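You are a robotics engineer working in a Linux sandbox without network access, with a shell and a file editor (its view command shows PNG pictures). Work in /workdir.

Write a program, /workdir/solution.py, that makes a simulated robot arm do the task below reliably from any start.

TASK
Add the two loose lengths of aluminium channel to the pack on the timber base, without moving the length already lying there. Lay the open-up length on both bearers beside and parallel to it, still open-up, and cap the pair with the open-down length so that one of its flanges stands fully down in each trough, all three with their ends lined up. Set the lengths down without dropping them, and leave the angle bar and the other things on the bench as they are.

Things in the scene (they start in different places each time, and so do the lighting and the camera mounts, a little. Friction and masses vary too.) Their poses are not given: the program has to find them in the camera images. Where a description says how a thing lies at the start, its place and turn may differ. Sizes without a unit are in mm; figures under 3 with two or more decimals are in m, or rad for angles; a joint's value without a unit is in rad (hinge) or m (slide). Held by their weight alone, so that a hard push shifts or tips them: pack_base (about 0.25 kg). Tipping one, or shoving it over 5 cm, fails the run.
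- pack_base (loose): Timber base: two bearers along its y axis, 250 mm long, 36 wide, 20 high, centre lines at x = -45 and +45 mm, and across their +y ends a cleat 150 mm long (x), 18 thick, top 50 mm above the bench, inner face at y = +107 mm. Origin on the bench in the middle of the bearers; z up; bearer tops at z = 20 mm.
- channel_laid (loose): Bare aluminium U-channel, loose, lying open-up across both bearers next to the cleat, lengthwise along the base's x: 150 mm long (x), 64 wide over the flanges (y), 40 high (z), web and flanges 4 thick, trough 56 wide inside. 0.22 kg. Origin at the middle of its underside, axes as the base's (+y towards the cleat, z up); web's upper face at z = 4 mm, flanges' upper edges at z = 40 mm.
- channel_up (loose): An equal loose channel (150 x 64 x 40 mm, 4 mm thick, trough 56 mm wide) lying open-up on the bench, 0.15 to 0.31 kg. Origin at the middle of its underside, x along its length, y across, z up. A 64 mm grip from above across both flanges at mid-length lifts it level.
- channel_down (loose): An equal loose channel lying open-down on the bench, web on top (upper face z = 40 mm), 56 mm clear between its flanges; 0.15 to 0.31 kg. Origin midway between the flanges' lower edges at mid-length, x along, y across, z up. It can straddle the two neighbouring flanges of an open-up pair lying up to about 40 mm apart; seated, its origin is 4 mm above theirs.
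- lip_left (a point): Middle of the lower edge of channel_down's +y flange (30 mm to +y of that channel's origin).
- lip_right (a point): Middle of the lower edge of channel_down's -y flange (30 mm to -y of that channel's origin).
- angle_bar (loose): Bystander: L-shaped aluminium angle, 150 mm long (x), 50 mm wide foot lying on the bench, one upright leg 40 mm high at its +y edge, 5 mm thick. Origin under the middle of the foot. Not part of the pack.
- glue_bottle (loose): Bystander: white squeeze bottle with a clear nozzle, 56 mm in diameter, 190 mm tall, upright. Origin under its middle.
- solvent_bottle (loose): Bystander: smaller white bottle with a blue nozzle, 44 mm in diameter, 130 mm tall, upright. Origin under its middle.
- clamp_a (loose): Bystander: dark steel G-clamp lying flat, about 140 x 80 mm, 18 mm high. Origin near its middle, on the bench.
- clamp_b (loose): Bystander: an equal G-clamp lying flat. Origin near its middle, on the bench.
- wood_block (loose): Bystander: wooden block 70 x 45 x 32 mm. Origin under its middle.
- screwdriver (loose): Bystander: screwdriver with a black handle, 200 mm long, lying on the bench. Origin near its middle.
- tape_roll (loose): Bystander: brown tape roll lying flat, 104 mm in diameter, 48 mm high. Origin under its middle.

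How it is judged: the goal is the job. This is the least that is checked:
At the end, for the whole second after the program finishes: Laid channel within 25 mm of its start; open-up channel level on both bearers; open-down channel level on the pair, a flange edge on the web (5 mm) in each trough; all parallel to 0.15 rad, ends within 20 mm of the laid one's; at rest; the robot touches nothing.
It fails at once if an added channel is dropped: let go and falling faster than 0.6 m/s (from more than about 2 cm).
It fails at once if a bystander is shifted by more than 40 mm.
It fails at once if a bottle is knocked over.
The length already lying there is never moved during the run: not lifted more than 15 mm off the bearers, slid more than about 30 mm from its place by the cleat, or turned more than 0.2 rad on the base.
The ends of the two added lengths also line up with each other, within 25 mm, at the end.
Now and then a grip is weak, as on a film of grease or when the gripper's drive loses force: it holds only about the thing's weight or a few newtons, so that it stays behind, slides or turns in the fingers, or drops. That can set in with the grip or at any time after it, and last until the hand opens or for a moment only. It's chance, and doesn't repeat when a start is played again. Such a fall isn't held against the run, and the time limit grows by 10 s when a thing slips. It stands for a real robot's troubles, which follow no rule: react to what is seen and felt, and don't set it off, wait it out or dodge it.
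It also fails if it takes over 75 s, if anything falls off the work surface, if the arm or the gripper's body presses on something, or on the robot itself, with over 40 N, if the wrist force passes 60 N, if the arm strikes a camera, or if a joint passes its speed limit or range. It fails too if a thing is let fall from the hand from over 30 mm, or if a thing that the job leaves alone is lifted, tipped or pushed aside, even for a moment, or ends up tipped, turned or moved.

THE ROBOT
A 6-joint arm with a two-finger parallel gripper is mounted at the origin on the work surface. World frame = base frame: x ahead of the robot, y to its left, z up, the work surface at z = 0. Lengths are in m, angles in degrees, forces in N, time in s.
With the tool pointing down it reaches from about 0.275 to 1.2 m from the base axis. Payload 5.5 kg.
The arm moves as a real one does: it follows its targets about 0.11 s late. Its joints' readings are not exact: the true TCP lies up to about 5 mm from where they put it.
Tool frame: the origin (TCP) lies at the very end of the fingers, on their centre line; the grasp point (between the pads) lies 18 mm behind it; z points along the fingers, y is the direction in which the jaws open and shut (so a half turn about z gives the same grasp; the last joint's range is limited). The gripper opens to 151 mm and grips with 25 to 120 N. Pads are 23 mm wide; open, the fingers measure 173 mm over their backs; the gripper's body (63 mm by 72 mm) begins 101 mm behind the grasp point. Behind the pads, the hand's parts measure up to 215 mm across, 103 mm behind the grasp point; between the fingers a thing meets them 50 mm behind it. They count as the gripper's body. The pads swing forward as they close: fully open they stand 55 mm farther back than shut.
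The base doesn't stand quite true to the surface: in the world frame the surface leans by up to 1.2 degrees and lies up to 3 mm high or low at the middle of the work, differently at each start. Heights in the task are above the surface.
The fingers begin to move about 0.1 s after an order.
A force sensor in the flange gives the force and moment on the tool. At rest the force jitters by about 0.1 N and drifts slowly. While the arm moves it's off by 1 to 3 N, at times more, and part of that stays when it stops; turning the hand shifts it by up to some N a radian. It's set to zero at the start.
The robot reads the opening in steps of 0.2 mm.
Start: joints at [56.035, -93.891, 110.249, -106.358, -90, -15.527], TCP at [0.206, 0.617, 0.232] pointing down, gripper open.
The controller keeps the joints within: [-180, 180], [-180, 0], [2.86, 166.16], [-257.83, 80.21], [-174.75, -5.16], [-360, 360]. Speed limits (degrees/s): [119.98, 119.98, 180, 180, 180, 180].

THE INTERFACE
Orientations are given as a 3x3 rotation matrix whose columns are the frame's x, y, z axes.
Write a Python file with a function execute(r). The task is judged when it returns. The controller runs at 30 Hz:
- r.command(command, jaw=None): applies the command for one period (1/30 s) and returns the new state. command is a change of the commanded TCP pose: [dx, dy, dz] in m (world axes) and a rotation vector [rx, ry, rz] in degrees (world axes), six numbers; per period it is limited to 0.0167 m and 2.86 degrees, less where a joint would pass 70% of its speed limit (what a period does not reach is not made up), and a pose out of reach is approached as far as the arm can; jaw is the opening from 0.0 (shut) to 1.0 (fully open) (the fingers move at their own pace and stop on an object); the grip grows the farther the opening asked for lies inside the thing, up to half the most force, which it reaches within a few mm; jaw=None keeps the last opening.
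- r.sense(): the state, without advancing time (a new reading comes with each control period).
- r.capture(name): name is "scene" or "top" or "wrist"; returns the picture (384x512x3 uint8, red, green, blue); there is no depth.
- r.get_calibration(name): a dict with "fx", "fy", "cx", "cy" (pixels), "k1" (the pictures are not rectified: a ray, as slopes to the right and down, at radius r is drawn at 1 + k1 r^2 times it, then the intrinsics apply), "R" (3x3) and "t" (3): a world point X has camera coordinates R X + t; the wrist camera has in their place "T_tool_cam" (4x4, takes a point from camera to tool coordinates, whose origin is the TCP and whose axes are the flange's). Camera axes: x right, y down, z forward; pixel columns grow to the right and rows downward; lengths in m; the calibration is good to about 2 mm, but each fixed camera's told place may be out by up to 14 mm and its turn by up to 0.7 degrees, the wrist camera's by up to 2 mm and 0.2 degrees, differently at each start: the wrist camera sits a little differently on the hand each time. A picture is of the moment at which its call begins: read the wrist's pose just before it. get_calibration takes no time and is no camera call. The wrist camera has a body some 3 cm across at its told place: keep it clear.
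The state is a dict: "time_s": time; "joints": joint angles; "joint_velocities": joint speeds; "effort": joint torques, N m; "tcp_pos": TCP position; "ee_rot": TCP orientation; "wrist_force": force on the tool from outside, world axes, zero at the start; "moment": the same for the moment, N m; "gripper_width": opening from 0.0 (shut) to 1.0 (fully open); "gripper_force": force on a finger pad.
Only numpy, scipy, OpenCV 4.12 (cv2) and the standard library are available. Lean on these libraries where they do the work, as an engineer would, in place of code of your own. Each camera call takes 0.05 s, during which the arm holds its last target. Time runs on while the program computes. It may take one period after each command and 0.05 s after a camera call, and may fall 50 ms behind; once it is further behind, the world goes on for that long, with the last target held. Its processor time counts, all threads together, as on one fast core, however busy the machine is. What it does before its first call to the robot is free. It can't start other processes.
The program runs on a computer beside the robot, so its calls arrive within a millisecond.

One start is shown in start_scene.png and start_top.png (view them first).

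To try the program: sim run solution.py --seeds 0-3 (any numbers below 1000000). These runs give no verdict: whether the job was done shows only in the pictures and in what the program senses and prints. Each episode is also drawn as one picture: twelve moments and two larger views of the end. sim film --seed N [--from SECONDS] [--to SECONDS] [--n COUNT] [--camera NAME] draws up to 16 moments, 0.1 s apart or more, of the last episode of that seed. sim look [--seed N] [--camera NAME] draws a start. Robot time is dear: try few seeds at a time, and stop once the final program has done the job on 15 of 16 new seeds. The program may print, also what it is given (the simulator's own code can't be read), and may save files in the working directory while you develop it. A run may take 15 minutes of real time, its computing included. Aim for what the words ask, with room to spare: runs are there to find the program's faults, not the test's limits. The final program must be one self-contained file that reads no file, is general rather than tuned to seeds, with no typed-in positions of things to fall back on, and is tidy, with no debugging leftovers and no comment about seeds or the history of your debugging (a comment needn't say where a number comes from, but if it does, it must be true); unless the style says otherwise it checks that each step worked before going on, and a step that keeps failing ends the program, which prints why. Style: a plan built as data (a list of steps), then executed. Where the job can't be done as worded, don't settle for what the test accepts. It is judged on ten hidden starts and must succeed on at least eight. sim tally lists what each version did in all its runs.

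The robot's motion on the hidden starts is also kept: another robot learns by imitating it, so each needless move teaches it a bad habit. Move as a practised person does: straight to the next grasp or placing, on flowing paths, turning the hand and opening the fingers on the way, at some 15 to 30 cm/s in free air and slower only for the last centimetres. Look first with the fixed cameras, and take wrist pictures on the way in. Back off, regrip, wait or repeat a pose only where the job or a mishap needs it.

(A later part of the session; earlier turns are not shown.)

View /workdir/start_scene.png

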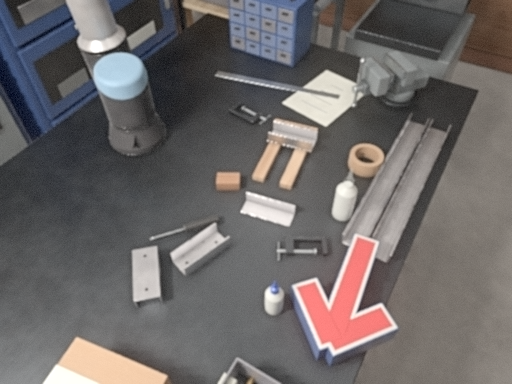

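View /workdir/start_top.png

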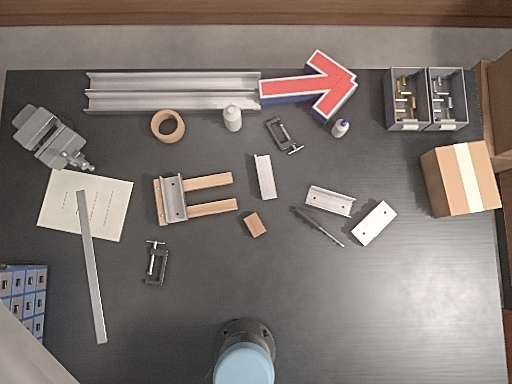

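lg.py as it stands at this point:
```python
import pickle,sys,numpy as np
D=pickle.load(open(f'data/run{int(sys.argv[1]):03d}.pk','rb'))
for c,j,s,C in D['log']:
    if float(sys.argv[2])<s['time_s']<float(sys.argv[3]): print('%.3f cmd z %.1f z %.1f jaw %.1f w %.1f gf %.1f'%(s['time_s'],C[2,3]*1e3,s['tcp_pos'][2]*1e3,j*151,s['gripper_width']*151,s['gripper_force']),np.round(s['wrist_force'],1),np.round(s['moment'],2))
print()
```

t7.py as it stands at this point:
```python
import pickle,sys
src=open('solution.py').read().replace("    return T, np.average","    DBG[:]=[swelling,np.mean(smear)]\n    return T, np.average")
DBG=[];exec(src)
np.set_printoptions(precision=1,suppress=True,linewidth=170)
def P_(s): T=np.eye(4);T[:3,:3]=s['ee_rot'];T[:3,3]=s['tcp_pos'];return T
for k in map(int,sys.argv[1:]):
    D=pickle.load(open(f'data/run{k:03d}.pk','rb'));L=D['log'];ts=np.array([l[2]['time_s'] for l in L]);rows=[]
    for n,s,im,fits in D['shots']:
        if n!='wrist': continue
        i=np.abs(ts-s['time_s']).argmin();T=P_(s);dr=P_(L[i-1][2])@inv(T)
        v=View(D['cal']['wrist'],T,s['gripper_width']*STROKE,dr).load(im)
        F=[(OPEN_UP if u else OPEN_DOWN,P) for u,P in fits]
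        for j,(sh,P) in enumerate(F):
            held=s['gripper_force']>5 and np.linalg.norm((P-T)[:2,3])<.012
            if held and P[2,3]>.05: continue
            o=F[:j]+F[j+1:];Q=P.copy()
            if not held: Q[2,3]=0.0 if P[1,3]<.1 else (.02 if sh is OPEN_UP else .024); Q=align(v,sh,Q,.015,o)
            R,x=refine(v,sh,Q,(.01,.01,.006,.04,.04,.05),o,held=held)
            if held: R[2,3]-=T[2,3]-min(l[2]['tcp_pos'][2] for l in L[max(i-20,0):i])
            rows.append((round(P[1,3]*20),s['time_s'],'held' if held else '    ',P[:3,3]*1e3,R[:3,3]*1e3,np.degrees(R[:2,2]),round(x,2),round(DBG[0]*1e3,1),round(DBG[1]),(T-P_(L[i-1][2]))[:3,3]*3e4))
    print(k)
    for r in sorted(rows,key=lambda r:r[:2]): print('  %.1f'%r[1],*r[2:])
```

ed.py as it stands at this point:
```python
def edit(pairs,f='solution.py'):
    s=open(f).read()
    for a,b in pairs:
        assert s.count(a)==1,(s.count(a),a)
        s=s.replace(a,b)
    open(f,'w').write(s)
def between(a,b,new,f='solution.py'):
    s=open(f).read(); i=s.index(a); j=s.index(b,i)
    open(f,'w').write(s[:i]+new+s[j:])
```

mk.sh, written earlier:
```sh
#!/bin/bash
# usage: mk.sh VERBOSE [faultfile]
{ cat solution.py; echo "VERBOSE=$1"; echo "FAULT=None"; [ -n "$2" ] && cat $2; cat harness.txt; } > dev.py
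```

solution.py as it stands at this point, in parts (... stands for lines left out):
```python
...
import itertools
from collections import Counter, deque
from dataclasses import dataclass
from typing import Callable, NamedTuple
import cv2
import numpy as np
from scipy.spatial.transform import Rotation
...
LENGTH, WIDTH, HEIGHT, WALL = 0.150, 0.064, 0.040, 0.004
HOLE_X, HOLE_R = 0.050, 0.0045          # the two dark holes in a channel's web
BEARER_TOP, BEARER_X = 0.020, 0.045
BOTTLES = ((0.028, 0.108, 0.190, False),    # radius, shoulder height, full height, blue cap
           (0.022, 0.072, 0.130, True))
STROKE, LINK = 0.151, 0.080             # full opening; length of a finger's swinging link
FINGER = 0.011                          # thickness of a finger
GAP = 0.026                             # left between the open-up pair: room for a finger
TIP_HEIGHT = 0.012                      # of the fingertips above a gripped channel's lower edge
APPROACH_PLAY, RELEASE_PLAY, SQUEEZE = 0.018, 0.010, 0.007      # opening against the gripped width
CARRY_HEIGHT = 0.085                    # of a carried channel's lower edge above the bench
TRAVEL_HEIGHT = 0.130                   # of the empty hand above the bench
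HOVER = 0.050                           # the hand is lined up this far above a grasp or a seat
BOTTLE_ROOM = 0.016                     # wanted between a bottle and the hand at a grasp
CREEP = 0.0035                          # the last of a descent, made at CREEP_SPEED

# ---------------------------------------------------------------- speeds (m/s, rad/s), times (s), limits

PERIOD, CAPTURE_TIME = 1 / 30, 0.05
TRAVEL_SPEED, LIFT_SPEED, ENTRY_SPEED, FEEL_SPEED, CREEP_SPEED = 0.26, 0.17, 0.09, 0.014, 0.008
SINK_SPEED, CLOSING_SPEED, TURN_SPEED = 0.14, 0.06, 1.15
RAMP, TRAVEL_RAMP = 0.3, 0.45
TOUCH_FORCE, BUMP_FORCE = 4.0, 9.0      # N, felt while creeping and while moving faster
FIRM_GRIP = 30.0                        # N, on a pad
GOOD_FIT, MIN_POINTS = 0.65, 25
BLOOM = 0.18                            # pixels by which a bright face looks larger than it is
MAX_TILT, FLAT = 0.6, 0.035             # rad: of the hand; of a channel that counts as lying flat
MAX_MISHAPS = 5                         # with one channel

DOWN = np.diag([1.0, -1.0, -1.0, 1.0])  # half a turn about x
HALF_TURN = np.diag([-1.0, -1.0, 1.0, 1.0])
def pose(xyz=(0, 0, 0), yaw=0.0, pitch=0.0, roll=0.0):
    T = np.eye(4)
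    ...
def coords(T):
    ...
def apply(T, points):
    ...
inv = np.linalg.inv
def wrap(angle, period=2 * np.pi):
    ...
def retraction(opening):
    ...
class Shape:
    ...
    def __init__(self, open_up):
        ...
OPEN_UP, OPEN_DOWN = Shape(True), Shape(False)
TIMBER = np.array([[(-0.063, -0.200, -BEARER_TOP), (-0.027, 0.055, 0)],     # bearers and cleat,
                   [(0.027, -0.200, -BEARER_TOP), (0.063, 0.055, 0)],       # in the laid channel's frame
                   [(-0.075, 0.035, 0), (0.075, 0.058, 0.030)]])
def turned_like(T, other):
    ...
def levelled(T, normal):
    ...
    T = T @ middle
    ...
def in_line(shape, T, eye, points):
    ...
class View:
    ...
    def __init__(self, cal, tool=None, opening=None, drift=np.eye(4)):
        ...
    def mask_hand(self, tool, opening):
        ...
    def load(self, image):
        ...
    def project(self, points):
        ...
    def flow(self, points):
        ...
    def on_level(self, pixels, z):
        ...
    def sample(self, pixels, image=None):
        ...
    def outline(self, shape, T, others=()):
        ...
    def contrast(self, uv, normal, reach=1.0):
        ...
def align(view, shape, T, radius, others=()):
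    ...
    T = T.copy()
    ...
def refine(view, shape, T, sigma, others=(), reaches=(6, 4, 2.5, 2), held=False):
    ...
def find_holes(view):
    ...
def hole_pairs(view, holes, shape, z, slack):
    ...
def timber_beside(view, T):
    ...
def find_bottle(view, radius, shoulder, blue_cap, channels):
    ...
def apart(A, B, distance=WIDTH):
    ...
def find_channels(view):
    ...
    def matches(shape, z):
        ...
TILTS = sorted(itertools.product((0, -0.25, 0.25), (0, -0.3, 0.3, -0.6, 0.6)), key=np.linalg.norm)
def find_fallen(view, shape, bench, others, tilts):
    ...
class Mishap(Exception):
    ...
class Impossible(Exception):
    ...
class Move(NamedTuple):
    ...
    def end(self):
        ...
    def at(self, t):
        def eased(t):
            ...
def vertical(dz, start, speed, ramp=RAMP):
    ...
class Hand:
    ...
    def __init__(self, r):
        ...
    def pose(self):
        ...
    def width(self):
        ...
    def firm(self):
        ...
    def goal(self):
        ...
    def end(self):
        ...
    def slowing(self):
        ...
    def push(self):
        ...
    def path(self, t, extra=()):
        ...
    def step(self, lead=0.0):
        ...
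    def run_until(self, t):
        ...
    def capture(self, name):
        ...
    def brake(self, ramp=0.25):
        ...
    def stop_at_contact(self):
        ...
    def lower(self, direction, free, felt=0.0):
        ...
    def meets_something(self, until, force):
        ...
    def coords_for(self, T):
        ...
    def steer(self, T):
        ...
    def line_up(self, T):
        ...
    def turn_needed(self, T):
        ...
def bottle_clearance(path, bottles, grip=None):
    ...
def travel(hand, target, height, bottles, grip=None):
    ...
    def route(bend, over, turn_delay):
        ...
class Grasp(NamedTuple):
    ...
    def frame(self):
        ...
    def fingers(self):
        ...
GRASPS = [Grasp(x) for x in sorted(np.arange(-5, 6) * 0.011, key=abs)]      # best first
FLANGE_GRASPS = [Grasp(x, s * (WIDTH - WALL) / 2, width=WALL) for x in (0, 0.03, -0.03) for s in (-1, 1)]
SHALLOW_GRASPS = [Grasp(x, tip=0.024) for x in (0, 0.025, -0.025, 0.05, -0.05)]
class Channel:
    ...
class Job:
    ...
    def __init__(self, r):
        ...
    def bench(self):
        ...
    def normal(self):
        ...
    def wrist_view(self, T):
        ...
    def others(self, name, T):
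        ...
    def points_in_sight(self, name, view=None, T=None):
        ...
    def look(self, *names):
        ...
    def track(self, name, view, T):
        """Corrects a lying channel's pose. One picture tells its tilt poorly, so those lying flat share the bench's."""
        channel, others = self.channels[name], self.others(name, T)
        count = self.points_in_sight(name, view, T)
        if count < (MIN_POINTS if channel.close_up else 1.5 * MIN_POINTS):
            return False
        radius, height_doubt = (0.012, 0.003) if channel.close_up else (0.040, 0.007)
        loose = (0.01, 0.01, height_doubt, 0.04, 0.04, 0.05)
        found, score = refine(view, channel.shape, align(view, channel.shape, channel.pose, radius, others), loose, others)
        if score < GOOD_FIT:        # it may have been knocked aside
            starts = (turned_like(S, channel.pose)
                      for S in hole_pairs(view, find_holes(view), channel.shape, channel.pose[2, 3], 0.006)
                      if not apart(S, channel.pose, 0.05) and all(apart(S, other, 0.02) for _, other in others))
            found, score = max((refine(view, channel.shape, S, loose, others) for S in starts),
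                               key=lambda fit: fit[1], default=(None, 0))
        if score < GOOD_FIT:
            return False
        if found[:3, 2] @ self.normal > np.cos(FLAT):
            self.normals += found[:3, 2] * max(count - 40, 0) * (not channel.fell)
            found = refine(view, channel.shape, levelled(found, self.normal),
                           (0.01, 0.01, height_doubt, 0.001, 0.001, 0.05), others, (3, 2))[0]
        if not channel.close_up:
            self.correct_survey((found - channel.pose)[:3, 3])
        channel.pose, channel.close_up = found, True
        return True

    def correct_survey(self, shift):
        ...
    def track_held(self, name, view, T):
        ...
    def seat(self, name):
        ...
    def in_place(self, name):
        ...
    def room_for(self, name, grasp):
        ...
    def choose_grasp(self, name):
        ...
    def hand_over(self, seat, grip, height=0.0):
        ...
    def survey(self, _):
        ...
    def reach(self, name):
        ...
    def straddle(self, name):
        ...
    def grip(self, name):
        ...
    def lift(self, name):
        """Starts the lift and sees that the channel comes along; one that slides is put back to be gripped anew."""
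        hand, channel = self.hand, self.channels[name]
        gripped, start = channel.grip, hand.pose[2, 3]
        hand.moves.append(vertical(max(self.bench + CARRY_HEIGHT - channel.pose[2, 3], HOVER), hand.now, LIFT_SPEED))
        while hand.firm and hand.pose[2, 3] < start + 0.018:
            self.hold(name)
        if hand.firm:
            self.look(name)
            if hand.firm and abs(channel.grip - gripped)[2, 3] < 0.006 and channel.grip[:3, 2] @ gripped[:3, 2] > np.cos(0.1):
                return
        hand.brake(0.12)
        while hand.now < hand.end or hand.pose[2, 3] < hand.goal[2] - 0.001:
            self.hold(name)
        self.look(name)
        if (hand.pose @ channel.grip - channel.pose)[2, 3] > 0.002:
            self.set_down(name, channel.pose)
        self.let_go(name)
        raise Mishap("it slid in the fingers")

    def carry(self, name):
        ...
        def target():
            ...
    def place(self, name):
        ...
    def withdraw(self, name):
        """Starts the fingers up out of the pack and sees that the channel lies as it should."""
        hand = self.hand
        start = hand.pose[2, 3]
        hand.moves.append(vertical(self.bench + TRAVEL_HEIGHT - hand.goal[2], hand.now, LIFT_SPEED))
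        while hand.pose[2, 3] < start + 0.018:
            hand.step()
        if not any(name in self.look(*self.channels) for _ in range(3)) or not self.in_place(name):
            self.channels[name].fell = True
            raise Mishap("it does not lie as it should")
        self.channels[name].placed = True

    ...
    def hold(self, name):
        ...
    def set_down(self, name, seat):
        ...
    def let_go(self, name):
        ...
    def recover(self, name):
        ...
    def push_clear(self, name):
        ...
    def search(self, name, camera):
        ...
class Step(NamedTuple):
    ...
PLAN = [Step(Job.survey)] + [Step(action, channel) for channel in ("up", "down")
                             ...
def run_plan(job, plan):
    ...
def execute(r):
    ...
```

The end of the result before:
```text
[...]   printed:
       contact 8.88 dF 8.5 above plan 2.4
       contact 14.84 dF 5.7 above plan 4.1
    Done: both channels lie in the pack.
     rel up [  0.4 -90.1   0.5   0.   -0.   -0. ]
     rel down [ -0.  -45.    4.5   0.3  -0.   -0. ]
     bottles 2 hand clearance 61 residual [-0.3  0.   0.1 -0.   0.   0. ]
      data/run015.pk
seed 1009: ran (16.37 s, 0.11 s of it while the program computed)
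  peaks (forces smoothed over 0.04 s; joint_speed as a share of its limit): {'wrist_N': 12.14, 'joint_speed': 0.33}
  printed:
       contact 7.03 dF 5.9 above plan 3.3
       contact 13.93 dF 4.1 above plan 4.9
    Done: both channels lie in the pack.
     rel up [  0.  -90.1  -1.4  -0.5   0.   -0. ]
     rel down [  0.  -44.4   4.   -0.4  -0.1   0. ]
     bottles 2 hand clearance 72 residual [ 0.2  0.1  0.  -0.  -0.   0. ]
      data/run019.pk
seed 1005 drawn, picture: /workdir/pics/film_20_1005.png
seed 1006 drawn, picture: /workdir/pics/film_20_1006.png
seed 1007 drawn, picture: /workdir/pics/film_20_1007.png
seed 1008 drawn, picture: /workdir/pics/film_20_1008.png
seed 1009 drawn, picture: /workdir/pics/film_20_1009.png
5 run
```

```bash
cd /workdir; sed -i 's/\*1e3-4))/*1e3-6))/' harness.txt; python3 show.py 14 5; python3 lg.py 14 11.9 13.6 | cut -c1-80; python3 t7.py 14
```

View /workdir/m.png

View /workdir/pics/film_15_1002.png

```text
11.908 cmd z 8.9 z 7.8 jaw 57.0 w 62.6 gf 64.8 [-4.3  4.9  1.2] [-0.04 -0.21 -0.
11.942 cmd z 10.8 z 7.9 jaw 57.0 w 62.6 gf 64.7 [-5.1  4.8 -3.2] [ 0.03  0.06 -0
11.975 cmd z 13.6 z 8.3 jaw 57.0 w 62.6 gf 64.7 [-5.2  5.  -3.3] [ 0.05  0.09 -0
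12.008 cmd z 17.4 z 9.4 jaw 57.0 w 62.6 gf 64.7 [-5.   5.2 -3.9] [ 0.05  0.08 -0
12.042 cmd z 22.0 z 11.2 jaw 57.0 w 62.6 gf 64.7 [-5.   4.8 -4.5] [ 0.04  0.06 -
12.075 cmd z 27.2 z 14.0 jaw 57.0 w 63.1 gf 40.6 [-5.   4.7 -4.6] [ 0.04  0.07 -
12.108 cmd z 32.8 z 17.6 jaw 57.0 w 63.3 gf 31.2 [-6.2  5.3 -4.5] [ 0.04  0.05 -
12.142 cmd z 38.5 z 22.0 jaw 57.0 w 63.5 gf 29.1 [-6.4  5.3 -3.3] [ 0.05  0.06 -
12.175 cmd z 43.8 z 27.0 jaw 57.0 w 63.5 gf 28.6 [-6.3  4.7 -3.1] [ 0.05  0.06 -
12.208 cmd z 47.3 z 32.3 jaw 57.0 w 63.5 gf 28.4 [-6.7  4.4 -2.9] [ 0.05  0.07 -
12.242 cmd z 48.6 z 37.5 jaw 57.0 w 63.5 gf 28.4 [-5.7  4.3 -1. ] [ 0.05  0.08 -
12.275 cmd z 48.7 z 42.0 jaw 57.0 w 63.5 gf 28.3 [-5.4  4.1 -0.6] [ 0.03  0.04 -
12.308 cmd z 48.7 z 45.2 jaw 57.0 w 63.5 gf 28.4 [-5.   3.8 -0.6] [ 0.02 -0.01 -
12.342 cmd z 48.7 z 47.2 jaw 57.0 w 63.5 gf 28.4 [-5.   4.3 -1.5] [ 0.02  0.01 -
12.375 cmd z 48.7 z 48.1 jaw 57.0 w 63.5 gf 28.4 [-5.   5.1 -2. ] [ 0.03  0.04 -
12.408 cmd z 48.7 z 48.5 jaw 57.0 w 63.5 gf 28.4 [-4.9  5.3 -2.7] [ 0.05  0.07 -
12.492 cmd z 48.4 z 48.6 jaw 57.0 w 63.5 gf 28.4 [-5.   5.5 -2.8] [ 0.05  0.05 -
12.525 cmd z 47.7 z 48.5 jaw 57.0 w 63.5 gf 28.4 [-5.2  5.3 -2.7] [ 0.05  0.08 -
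12.558 cmd z 46.6 z 48.3 jaw 57.0 w 63.5 gf 28.4 [-5.1  5.3 -2.3] [ 0.04  0.06 -
12.592 cmd z 45.0 z 47.9 jaw 57.0 w 63.5 gf 28.4 [-5.   5.3 -2.3] [ 0.05  0.07 -
12.625 cmd z 42.9 z 47.2 jaw 57.0 w 63.5 gf 28.4 [-5.2  5.1 -1.9] [ 0.03  0.05 -
12.658 cmd z 40.4 z 46.1 jaw 57.0 w 63.5 gf 28.4 [-5.1  5.  -1.7] [ 0.04  0.04 -
12.692 cmd z 37.6 z 44.5 jaw 57.0 w 63.5 gf 28.4 [-5.1  5.3 -1.9] [ 0.04  0.05 -
12.725 cmd z 34.6 z 42.5 jaw 57.0 w 63.5 gf 28.4 [-5.1  5.4 -1.9] [ 0.01  0.05 -
12.758 cmd z 31.6 z 40.1 jaw 57.0 w 63.5 gf 28.4 [-5.3  5.6 -2. ] [ 0.01  0.04 -
12.792 cmd z 28.6 z 37.4 jaw 57.0 w 63.5 gf 28.4 [-5.   5.2 -1.5] [ 0.03  0.04 -
12.825 cmd z 25.6 z 34.5 jaw 57.0 w 63.5 gf 28.4 [-4.5  5.7 -2.7] [ 0.04  0.05 -
12.858 cmd z 22.6 z 31.6 jaw 57.0 w 63.5 gf 28.4 [-5.1  5.1 -2.5] [ 0.04  0.06 -
12.892 cmd z 19.7 z 28.6 jaw 57.0 w 63.5 gf 28.4 [-4.6  5.6 -2.2] [ 0.03  0.06 -
12.925 cmd z 16.9 z 25.6 jaw 57.0 w 63.5 gf 28.4 [-4.3  4.9 -2.6] [ 0.04  0.04 -
12.958 cmd z 14.6 z 22.6 jaw 57.0 w 63.5 gf 28.4 [-4.7  5.3 -3.6] [ 0.03  0.04 -
12.992 cmd z 12.6 z 19.8 jaw 57.0 w 63.5 gf 28.4 [-5.3  4.9 -3.3] [ 0.04  0.04 -
13.025 cmd z 11.1 z 17.1 jaw 57.0 w 63.5 gf 28.4 [-4.7  5.4 -2.9] [ 0.03  0.06 -
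13.058 cmd z 10.0 z 14.8 jaw 57.0 w 63.5 gf 28.4 [-5.2  5.4 -3. ] [ 0.03  0.05 -
13.092 cmd z 9.3 z 12.9 jaw 57.0 w 63.5 gf 28.4 [-4.2  5.4 -3.1] [ 0.03  0.06 -0
13.125 cmd z 8.9 z 11.3 jaw 57.0 w 63.5 gf 28.4 [-5.   5.8 -3.3] [ 0.04  0.05 -0
13.158 cmd z 8.7 z 10.2 jaw 57.0 w 63.5 gf 28.4 [-5.4  5.9 -2.8] [ 0.04  0.06 -0
13.192 cmd z 8.4 z 9.4 jaw 57.0 w 63.5 gf 28.4 [-5.1  5.9 -2.5] [ 0.05  0.05 -0.
13.225 cmd z 8.1 z 8.8 jaw 57.0 w 63.5 gf 28.4 [-5.4  5.6 -2.7] [ 0.04  0.05 -0.
13.258 cmd z 7.9 z 8.4 jaw 57.0 w 63.5 gf 28.4 [-5.1  5.7 -2.9] [ 0.03  0.05 -0.
13.292 cmd z 7.6 z 8.1 jaw 57.0 w 63.5 gf 28.4 [-5.   5.3 -2.6] [ 0.04  0.05 -0.
13.325 cmd z 7.3 z 7.9 jaw 57.0 w 63.5 gf 28.4 [-5.2  5.5 -2.7] [ 0.04  0.05 -0.
13.358 cmd z 7.0 z 7.7 jaw 57.0 w 63.5 gf 27.5 [-6.2  5.4  1.2] [ 0.17  0.39 -0.
13.392 cmd z 6.8 z 7.5 jaw 57.0 w 63.5 gf 27.6 [-6.4  5.5  3. ] [ 0.34  0.49 -0.
13.425 cmd z 7.8 z 7.3 jaw 74.0 w 63.5 gf 27.7 [-5.9  5.7  2.9] [ 0.43  0.43 -0.
13.458 cmd z 7.8 z 7.3 jaw 74.0 w 63.5 gf 27.7 [-5.2  5.3  1.1] [ 0.29  0.11 -0.
13.492 cmd z 7.8 z 7.4 jaw 74.0 w 63.5 gf 27.5 [-5.2  4.9 -1. ] [ 0.14  0.04 -0.
13.525 cmd z 7.8 z 7.5 jaw 74.0 w 67.3 gf 0.0 [-5.4  4.9  0.3] [ 0.04  0.07 -0.0
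13.558 cmd z 7.8 z 7.7 jaw 74.0 w 72.4 gf 0.0 [-5.3  4.8  0.3] [ 0.04  0.05 -0.0
13.592 cmd z 7.9 z 7.7 jaw 74.0 w 73.9 gf 0.0 [-5.2  4.9  0.1] [ 0.03  0.04 -0.0

14
  3.4      [ 459.8 -139.2    5.3] [ 460.1 -139.8    3.9] [-0.7  1.3] 0.9 4.9 165 [  81.7 -240.9 -140.2]
  3.8      [ 459.3 -137.6    3.7] [ 459.1 -137.8    3.4] [-0.   1.4] 0.9 2.7 16 [-12.7  -6.3 -13.2]
  5.2 held [ 458.9 -136.7   28.7] [ 458.7 -136.9    3.5] [0.3 1.3] 0.96 4.0 0 [  2.7  -2.  160.3]
  10.6      [ 673.6 -161.8    1.5] [ 673.8 -161.8    1.2] [-0.3  0.8] 0.96 10.0 216 [ 166.8 -191.6 -139.9]
  11.0      [ 671.3 -159.7    2. ] [ 672.1 -159.3    1. ] [-1.4  0.3] 0.92 2.0 50 [  25.   -23.1 -109.4]
  12.4 held [ 671.1 -159.6   44. ] [ 671.5 -159.3    2.6] [-0.9  0.6] 0.91 4.0 0 [-4.2  2.  11. ]
  14.2      [ 671.4 -159.8    2.7] [ 671.6 -159.5    2.2] [-0.7  0.4] 0.92 3.2 11 [-0.6  0.6 38.4]
  14.2      [ 671.5 -159.8    2.3] [ 671.8 -159.6    1.6] [-0.7  0.5] 0.91 3.6 10 [-5.2  3.1 32.7]
  14.7      [ 671.5 -159.9    1.8] [ 672.2 -159.8    1.1] [-1.4  0.7] 0.93 3.3 27 [ -1.8  -0.2 -85.7]
  15.8 held [ 670.8 -159.3   27.8] [ 670.9 -159.2    2.6] [-0.5  0.6] 0.88 4.0 0 [  3.   -1.5 160.8]
  8.5      [500.4 264.6  21.1] [500.6 264.6  20.3] [-1.1  1.2] 0.92 3.2 51 [  3.    0.8 160.6]
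  20.8      [500.4 264.2  20.2] [500.4 264.   20.1] [-0.4  1.3] 0.85 2.5 43 [  2.8   1.  160.4]
  20.8      [509.1 308.5  23. ] [509.4 308.3  22.5] [-2.7  1.6] 0.83 5.1 53 [  2.8   1.  160.4]
  1.5      [516.  349.4  20.3] [516.3 348.8  19.6] [-0.3  1. ] 0.91 5.8 114 [  84.1 -246.9   -0.1]
  6.9      [514.3 354.1  19. ] [514.1 353.8  19.7] [0.3 0.8] 0.9 4.9 189 [ 75.7 239.7  -1.2]
  7.3      [514.3 353.7  15.9] [514.3 353.4  16.2] [-0.   1.1] 0.95 3.0 19 [ -1.5  25.  -83.2]
  8.5      [514.2 353.5  19.4] [514.1 353.4  19.6] [-0.3  0.9] 0.95 3.1 79 [  3.    0.8 160.6]
  20.8      [514.  352.7  21.1] [513.9 352.7  22. ] [-0.1 -0.1] 0.73 2.4 47 [  2.8   1.  160.4]
```

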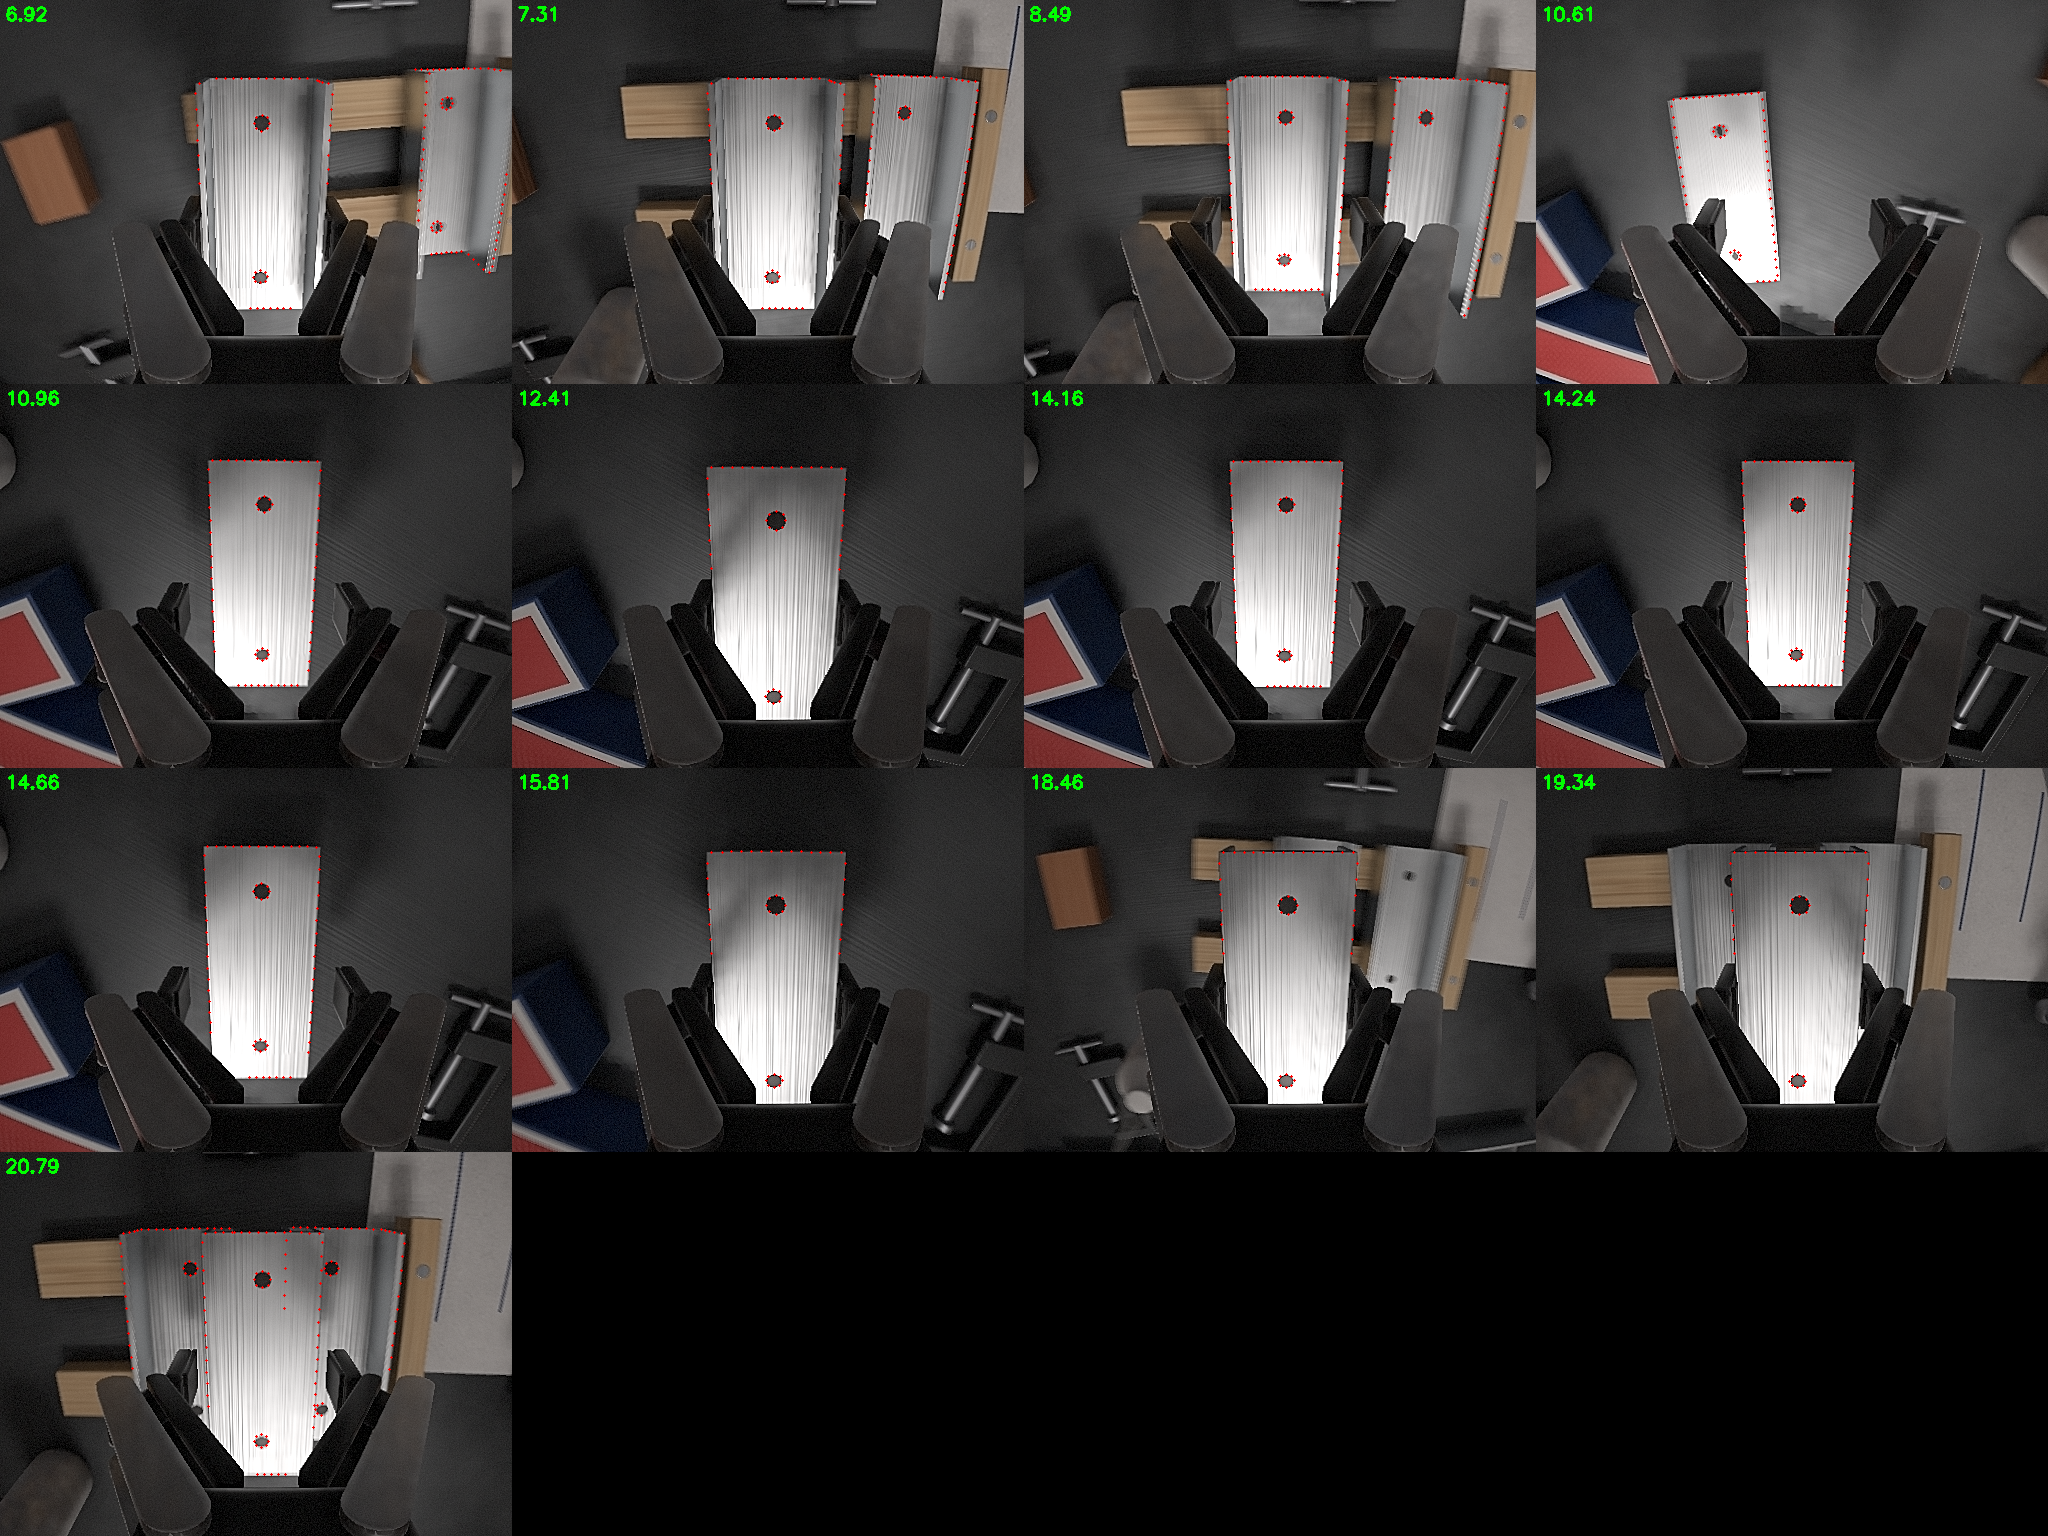

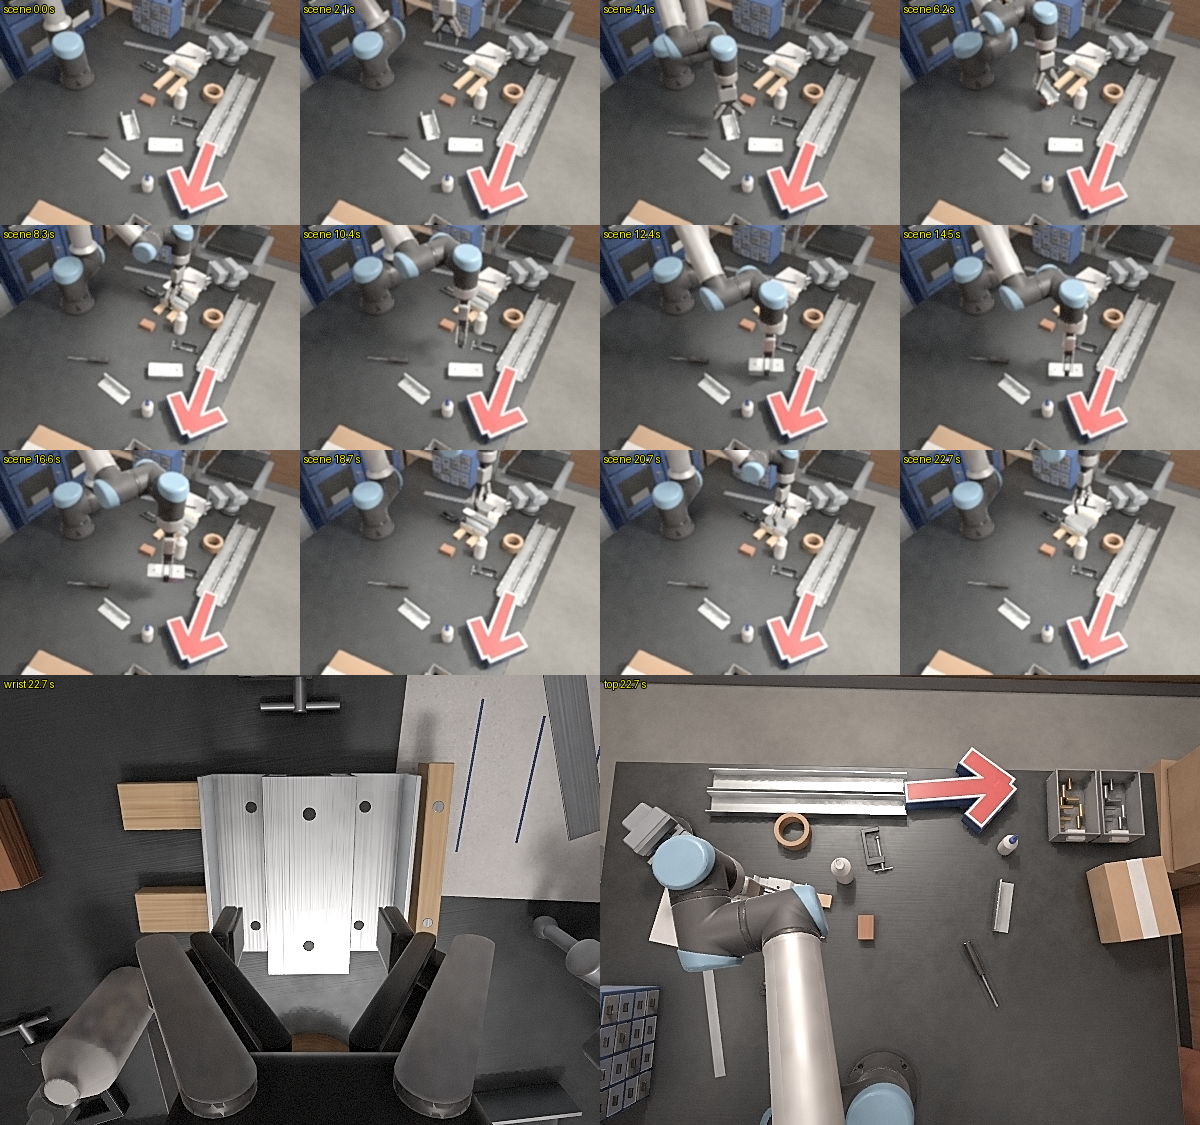

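```bash
cd /workdir; python3 - <<'E'
from ed import *
edit([
("FIRM_GRIP = 30.0 ","FIRM_GRIP = 40.0 "),
("CREEP = 0.0035","CREEP = 0.004 "),
('raise Mishap("it slid in the fingers")','raise Mishap("the grip went slack")'),
("one that slides is put back to be gripped anew","if the grip fails, it is put back to be gripped anew"),
("""        radius, height_doubt = (0.012, 0.003) if channel.close_up else (0.040, 0.007)
        loose = (0.01, 0.01, height_doubt, 0.04, 0.04, 0.05)
""","""        radius = 0.012 if channel.close_up else 0.040
        height_doubt, tilt_doubt = (0.0015, 0.02) if channel.close_up and not channel.fell else (0.007, 0.04)
        loose = (0.01, 0.01, height_doubt, tilt_doubt, tilt_doubt, 0.05)
"""),
("        if not any(name in self.look(*self.channels) for _ in range(3)) or not self.in_place(name):","        pack = (\"up\", \"laid\") if name == \"up\" else (\"down\", \"up\", \"laid\")\n        if not any(name in self.look(*pack) and self.in_place(name) for _ in range(3)):"),
])
E
run(){ cp f1.txt f.txt; echo "FAULT=$2" >> f.txt; ./mk.sh 0 f.txt; sim run dev.py --seeds $1 | grep -v contact; }
run 3 "both(make_fault('carry','up',2.0),make_fault('carry','down',0.7))"
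run 5 "both(make_fault('carry','up',0.5,0.03,0.428),make_fault('place','down',0.15))"
run 8 "both(make_fault('place','up',0.0),make_fault('carry','down',0.45))"
```

```text
seed 3: ran (28.22 s, 0.17 s of it while the program computed)
  peaks (forces smoothed over 0.04 s; joint_speed as a share of its limit): {'wrist_N': 11.18, 'joint_speed': 0.48}
  printed:
      FAULT carry up 8.0
    place up: it slipped out of the fingers
      FAULT carry down 18.35
    carry down: it slipped out of the fingers
       fallen False [ 537.2  100.9   10.3 -177.     1.3  -19.3] 0.95 0.02
    Done: both channels lie in the pack.
     rel up [  0.5 -89.9   1.3   0.1   0.   -0. ]
     rel down [   0.3  -45.3    4.6 -180.    -0.     0. ]
     bottles 2 hand clearance 79 residual [-0.3 -0.1  0.1 -0.   0.  -0. ]
      data/run020.pk
seed 3 drawn, picture: /workdir/pics/film_21_3.png
1 run
seed 5: stopped at 14.57 s: the force at the wrist passed 60 N (14.57 s, 0.17 s of it while the program computed)
  peaks (forces smoothed over 0.04 s; joint_speed as a share of its limit): {'wrist_N': 71.05, 'joint_speed': 0.29}
  printed:
      FAULT carry up 5.37
      FAULT place down 14.17
     rel up [  0.3 -90.2   1.    0.   -0.   -0. ]
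     rel down [  0.7 -42.4   0.6   0.   -0.1   0.1]
     bottles 2 hand clearance 91 residual [-0.9 -0.7  0.3 -0.   0.1 -0.1]
      data/run021.pk
seed 5 drawn, picture: /workdir/pics/film_22_5.png
1 run
seed 8: ran (50.48 s, 0.57 s of it while the program computed)
  peaks (forces smoothed over 0.04 s; joint_speed as a share of its limit): {'wrist_N': 10.88, 'joint_speed': 0.35}
  printed:
      FAULT place up 8.45
    place up: it slipped out of the fingers
      FAULT carry down 12.97
    carry down: it slipped out of the fingers
       fallen False False 0.0 0.0
       fallen False [506.4  75.4  10.1  -5.2   9.5   4.3] 0.88 0.05
       19.62 track down False 79 0.65 [505.7  78.3   9.5  -5.2   9.5   4.3] hand [448.8 189.3 146.2  11.2]
       19.93 track down False 75 0.58 [505.7  78.3   9.5  -5.2   9.5   4.3] hand [489.3 118.1 101.9   1.1]
       20.02 track down False 77 0.56 [505.7  78.3   9.5  -5.2   9.5   4.3] hand [499.3 100.2  89.6  -1.4]
       20.10 track down False 80 0.56 [505.7  78.3   9.5  -5.2   9.5   4.3] hand [506.1  88.   79.4  -3.1]
       20.18 track down False 83 0.52 [505.7  78.3   9.5  -5.2   9.5   4.3] hand [511.   79.3  70.7  -4.3]
       20.27 track down False 80 0.46 [505.7  78.3   9.5  -5.2   9.5   4.3] hand [513.2  74.9  65.7  -5. ]
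    reach down: it is not where it was last seen
       20.55 track down False 78 0.45 [505.7  78.3   9.5  -5.2   9.5   4.3] hand [514.3  73.3  63.9  -5.2]
       fallen False [ 506.5   80.6   76.6 -169.   -26.3  -31.3] 0.28 0.09
       fallen False [506.4  75.2  10.4  -5.2   9.3   4. ] 0.88 0.05
       26.76 track down False 79 0.64 [505.7  78.1   9.7  -5.2   9.3   4. ] hand [448.7 189.3 146.4  11.2]
       27.07 track down False 75 0.58 [505.7  78.1   9.7  -5.2   9.3   4. ] hand [489.2 118.  102.1   1.1]
       27.16 track down False 78 0.55 [505.7  78.1   9.7  -5.2   9.3   4. ] hand [499.2 100.1  89.8  -1.4]
       27.24 track down False 81 0.56 [505.7  78.1   9.7  -5.2   9.3   4. ] hand [506.   87.9  79.6  -3.1]
       27.32 track down False 83 0.50 [505.7  78.1   9.7  -5.2   9.3   4. ] hand [510.8  79.3  70.9  -4.4]
       27.41 track down False 80 0.51 [505.7  78.1   9.7  -5.2   9.3   4. ] hand [513.1  74.9  65.9  -5. ]
    reach down: it is not where it was last seen
       27.69 track down False 78 0.49 [505.7  78.1   9.7  -5.2   9.3   4. ] hand [514.2  73.3  64.1  -5.2]
       fallen False [ 486.2  278.1    2.6 -165.1    2.4   -4.8] 0.12 0.08
       fallen False [506.5  75.3   9.9  -5.1   9.2   4.3] 0.88 0.05
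       33.88 track down False 79 0.64 [505.8  78.2   9.3  -5.1   9.2   4.3] hand [446.6 193.1 148.4  11.8]
       34.23 track down False 75 0.29 [505.8  78.2   9.3  -5.1   9.2   4.3] hand [491.3 114.4  99.4   0.6]
       34.32 track down False 77 0.55 [505.8  78.2   9.3  -5.1   9.2   4.3] hand [501.   97.1  87.1  -1.8]
       34.40 track down False 84 0.56 [505.8  78.2   9.3  -5.1   9.2   4.3] hand [507.5  85.4  76.8  -3.4]
       34.48 track down False 82 0.51 [505.8  78.2   9.3  -5.1   9.2   4.3] hand [511.6  77.8  68.9  -4.5]
       34.57 track down False 79 0.51 [505.8  78.2   9.3  -5.1   9.2   4.3] hand [513.4  74.4  65.   -5. ]
    reach down: it is not where it was last seen
       34.85 track down False 78 0.49 [505.8  78.2   9.3  -5.1   9.2   4.3] hand [514.2  73.3  63.7  -5.1]
       fallen False False 0.0 0.01
       fallen False [506.5  75.3  10.   -5.2   9.3   4.1] 0.88 0.05
       40.98 track down False 79 0.64 [505.8  78.2   9.4  -5.2   9.3   4.1] hand [446.6 193.1 148.4  11.7]
       41.33 track down False 75 0.30 [505.8  78.2   9.4  -5.2   9.3   4.1] hand [491.3 114.4  99.4   0.6]
       41.42 track down False 77 0.56 [505.8  78.2   9.4  -5.2   9.3   4.1] hand [501.   97.2  87.1  -1.8]
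       41.50 track down False 84 0.56 [505.8  78.2   9.4  -5.2   9.3   4.1] hand [507.5  85.4  76.9  -3.5]
       41.58 track down False 82 0.50 [505.8  78.2   9.4  -5.2   9.3   4.1] hand [511.6  77.8  69.   -4.6]
       41.67 track down False 79 0.51 [505.8  78.2   9.4  -5.2   9.3   4.1] hand [513.4  74.4  65.   -5. ]
    reach down: it is not where it was last seen
       41.95 track down False 78 0.48 [505.8  78.2   9.4  -5.2   9.3   4.1] hand [514.3  73.4  63.8  -5.2]
       fallen False False 0.0 0.01
       fallen False [506.4  75.2  10.2  -5.2   9.4   4.1] 0.89 0.05
       48.10 track down False 79 0.63 [505.7  78.1   9.6  -5.2   9.4   4.1] hand [448.8 189.3 146.3  11.1]
       48.42 track down False 75 0.17 [505.7  78.1   9.6  -5.2   9.4   4.1] hand [489.3 118.1 102.    1.1]
       48.50 track down False 78 0.56 [505.7  78.1   9.6  -5.2   9.4   4.1] hand [499.3 100.1  89.7  -1.4]
       48.58 track down False 80 0.45 [505.7  78.1   9.6  -5.2   9.4   4.1] hand [506.1  88.   79.5  -3.2]
       48.67 track down False 83 0.49 [505.7  78.1   9.6  -5.2   9.4   4.1] hand [510.9  79.3  70.8  -4.4]
       48.75 track down False 80 0.51 [505.7  78.1   9.6  -5.2   9.4   4.1] hand [513.2  74.9  65.8  -5. ]
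    reach down: it is not where it was last seen
    Stopped: step 'reach' keeps failing: it is not where it was last seen.
     rel up [  2.9 -68.7  -1.3  -3.8   0.    0. ]
     rel down [ -40.4 -231.4  -10.3   -0.2    9.     4.4]
     bottles 2 hand clearance 100 residual [-0.  0.  0.  0. -0. -0.]
      data/run022.pk
seed 8 drawn, picture: /workdir/pics/film_23_8.png
1 run
```

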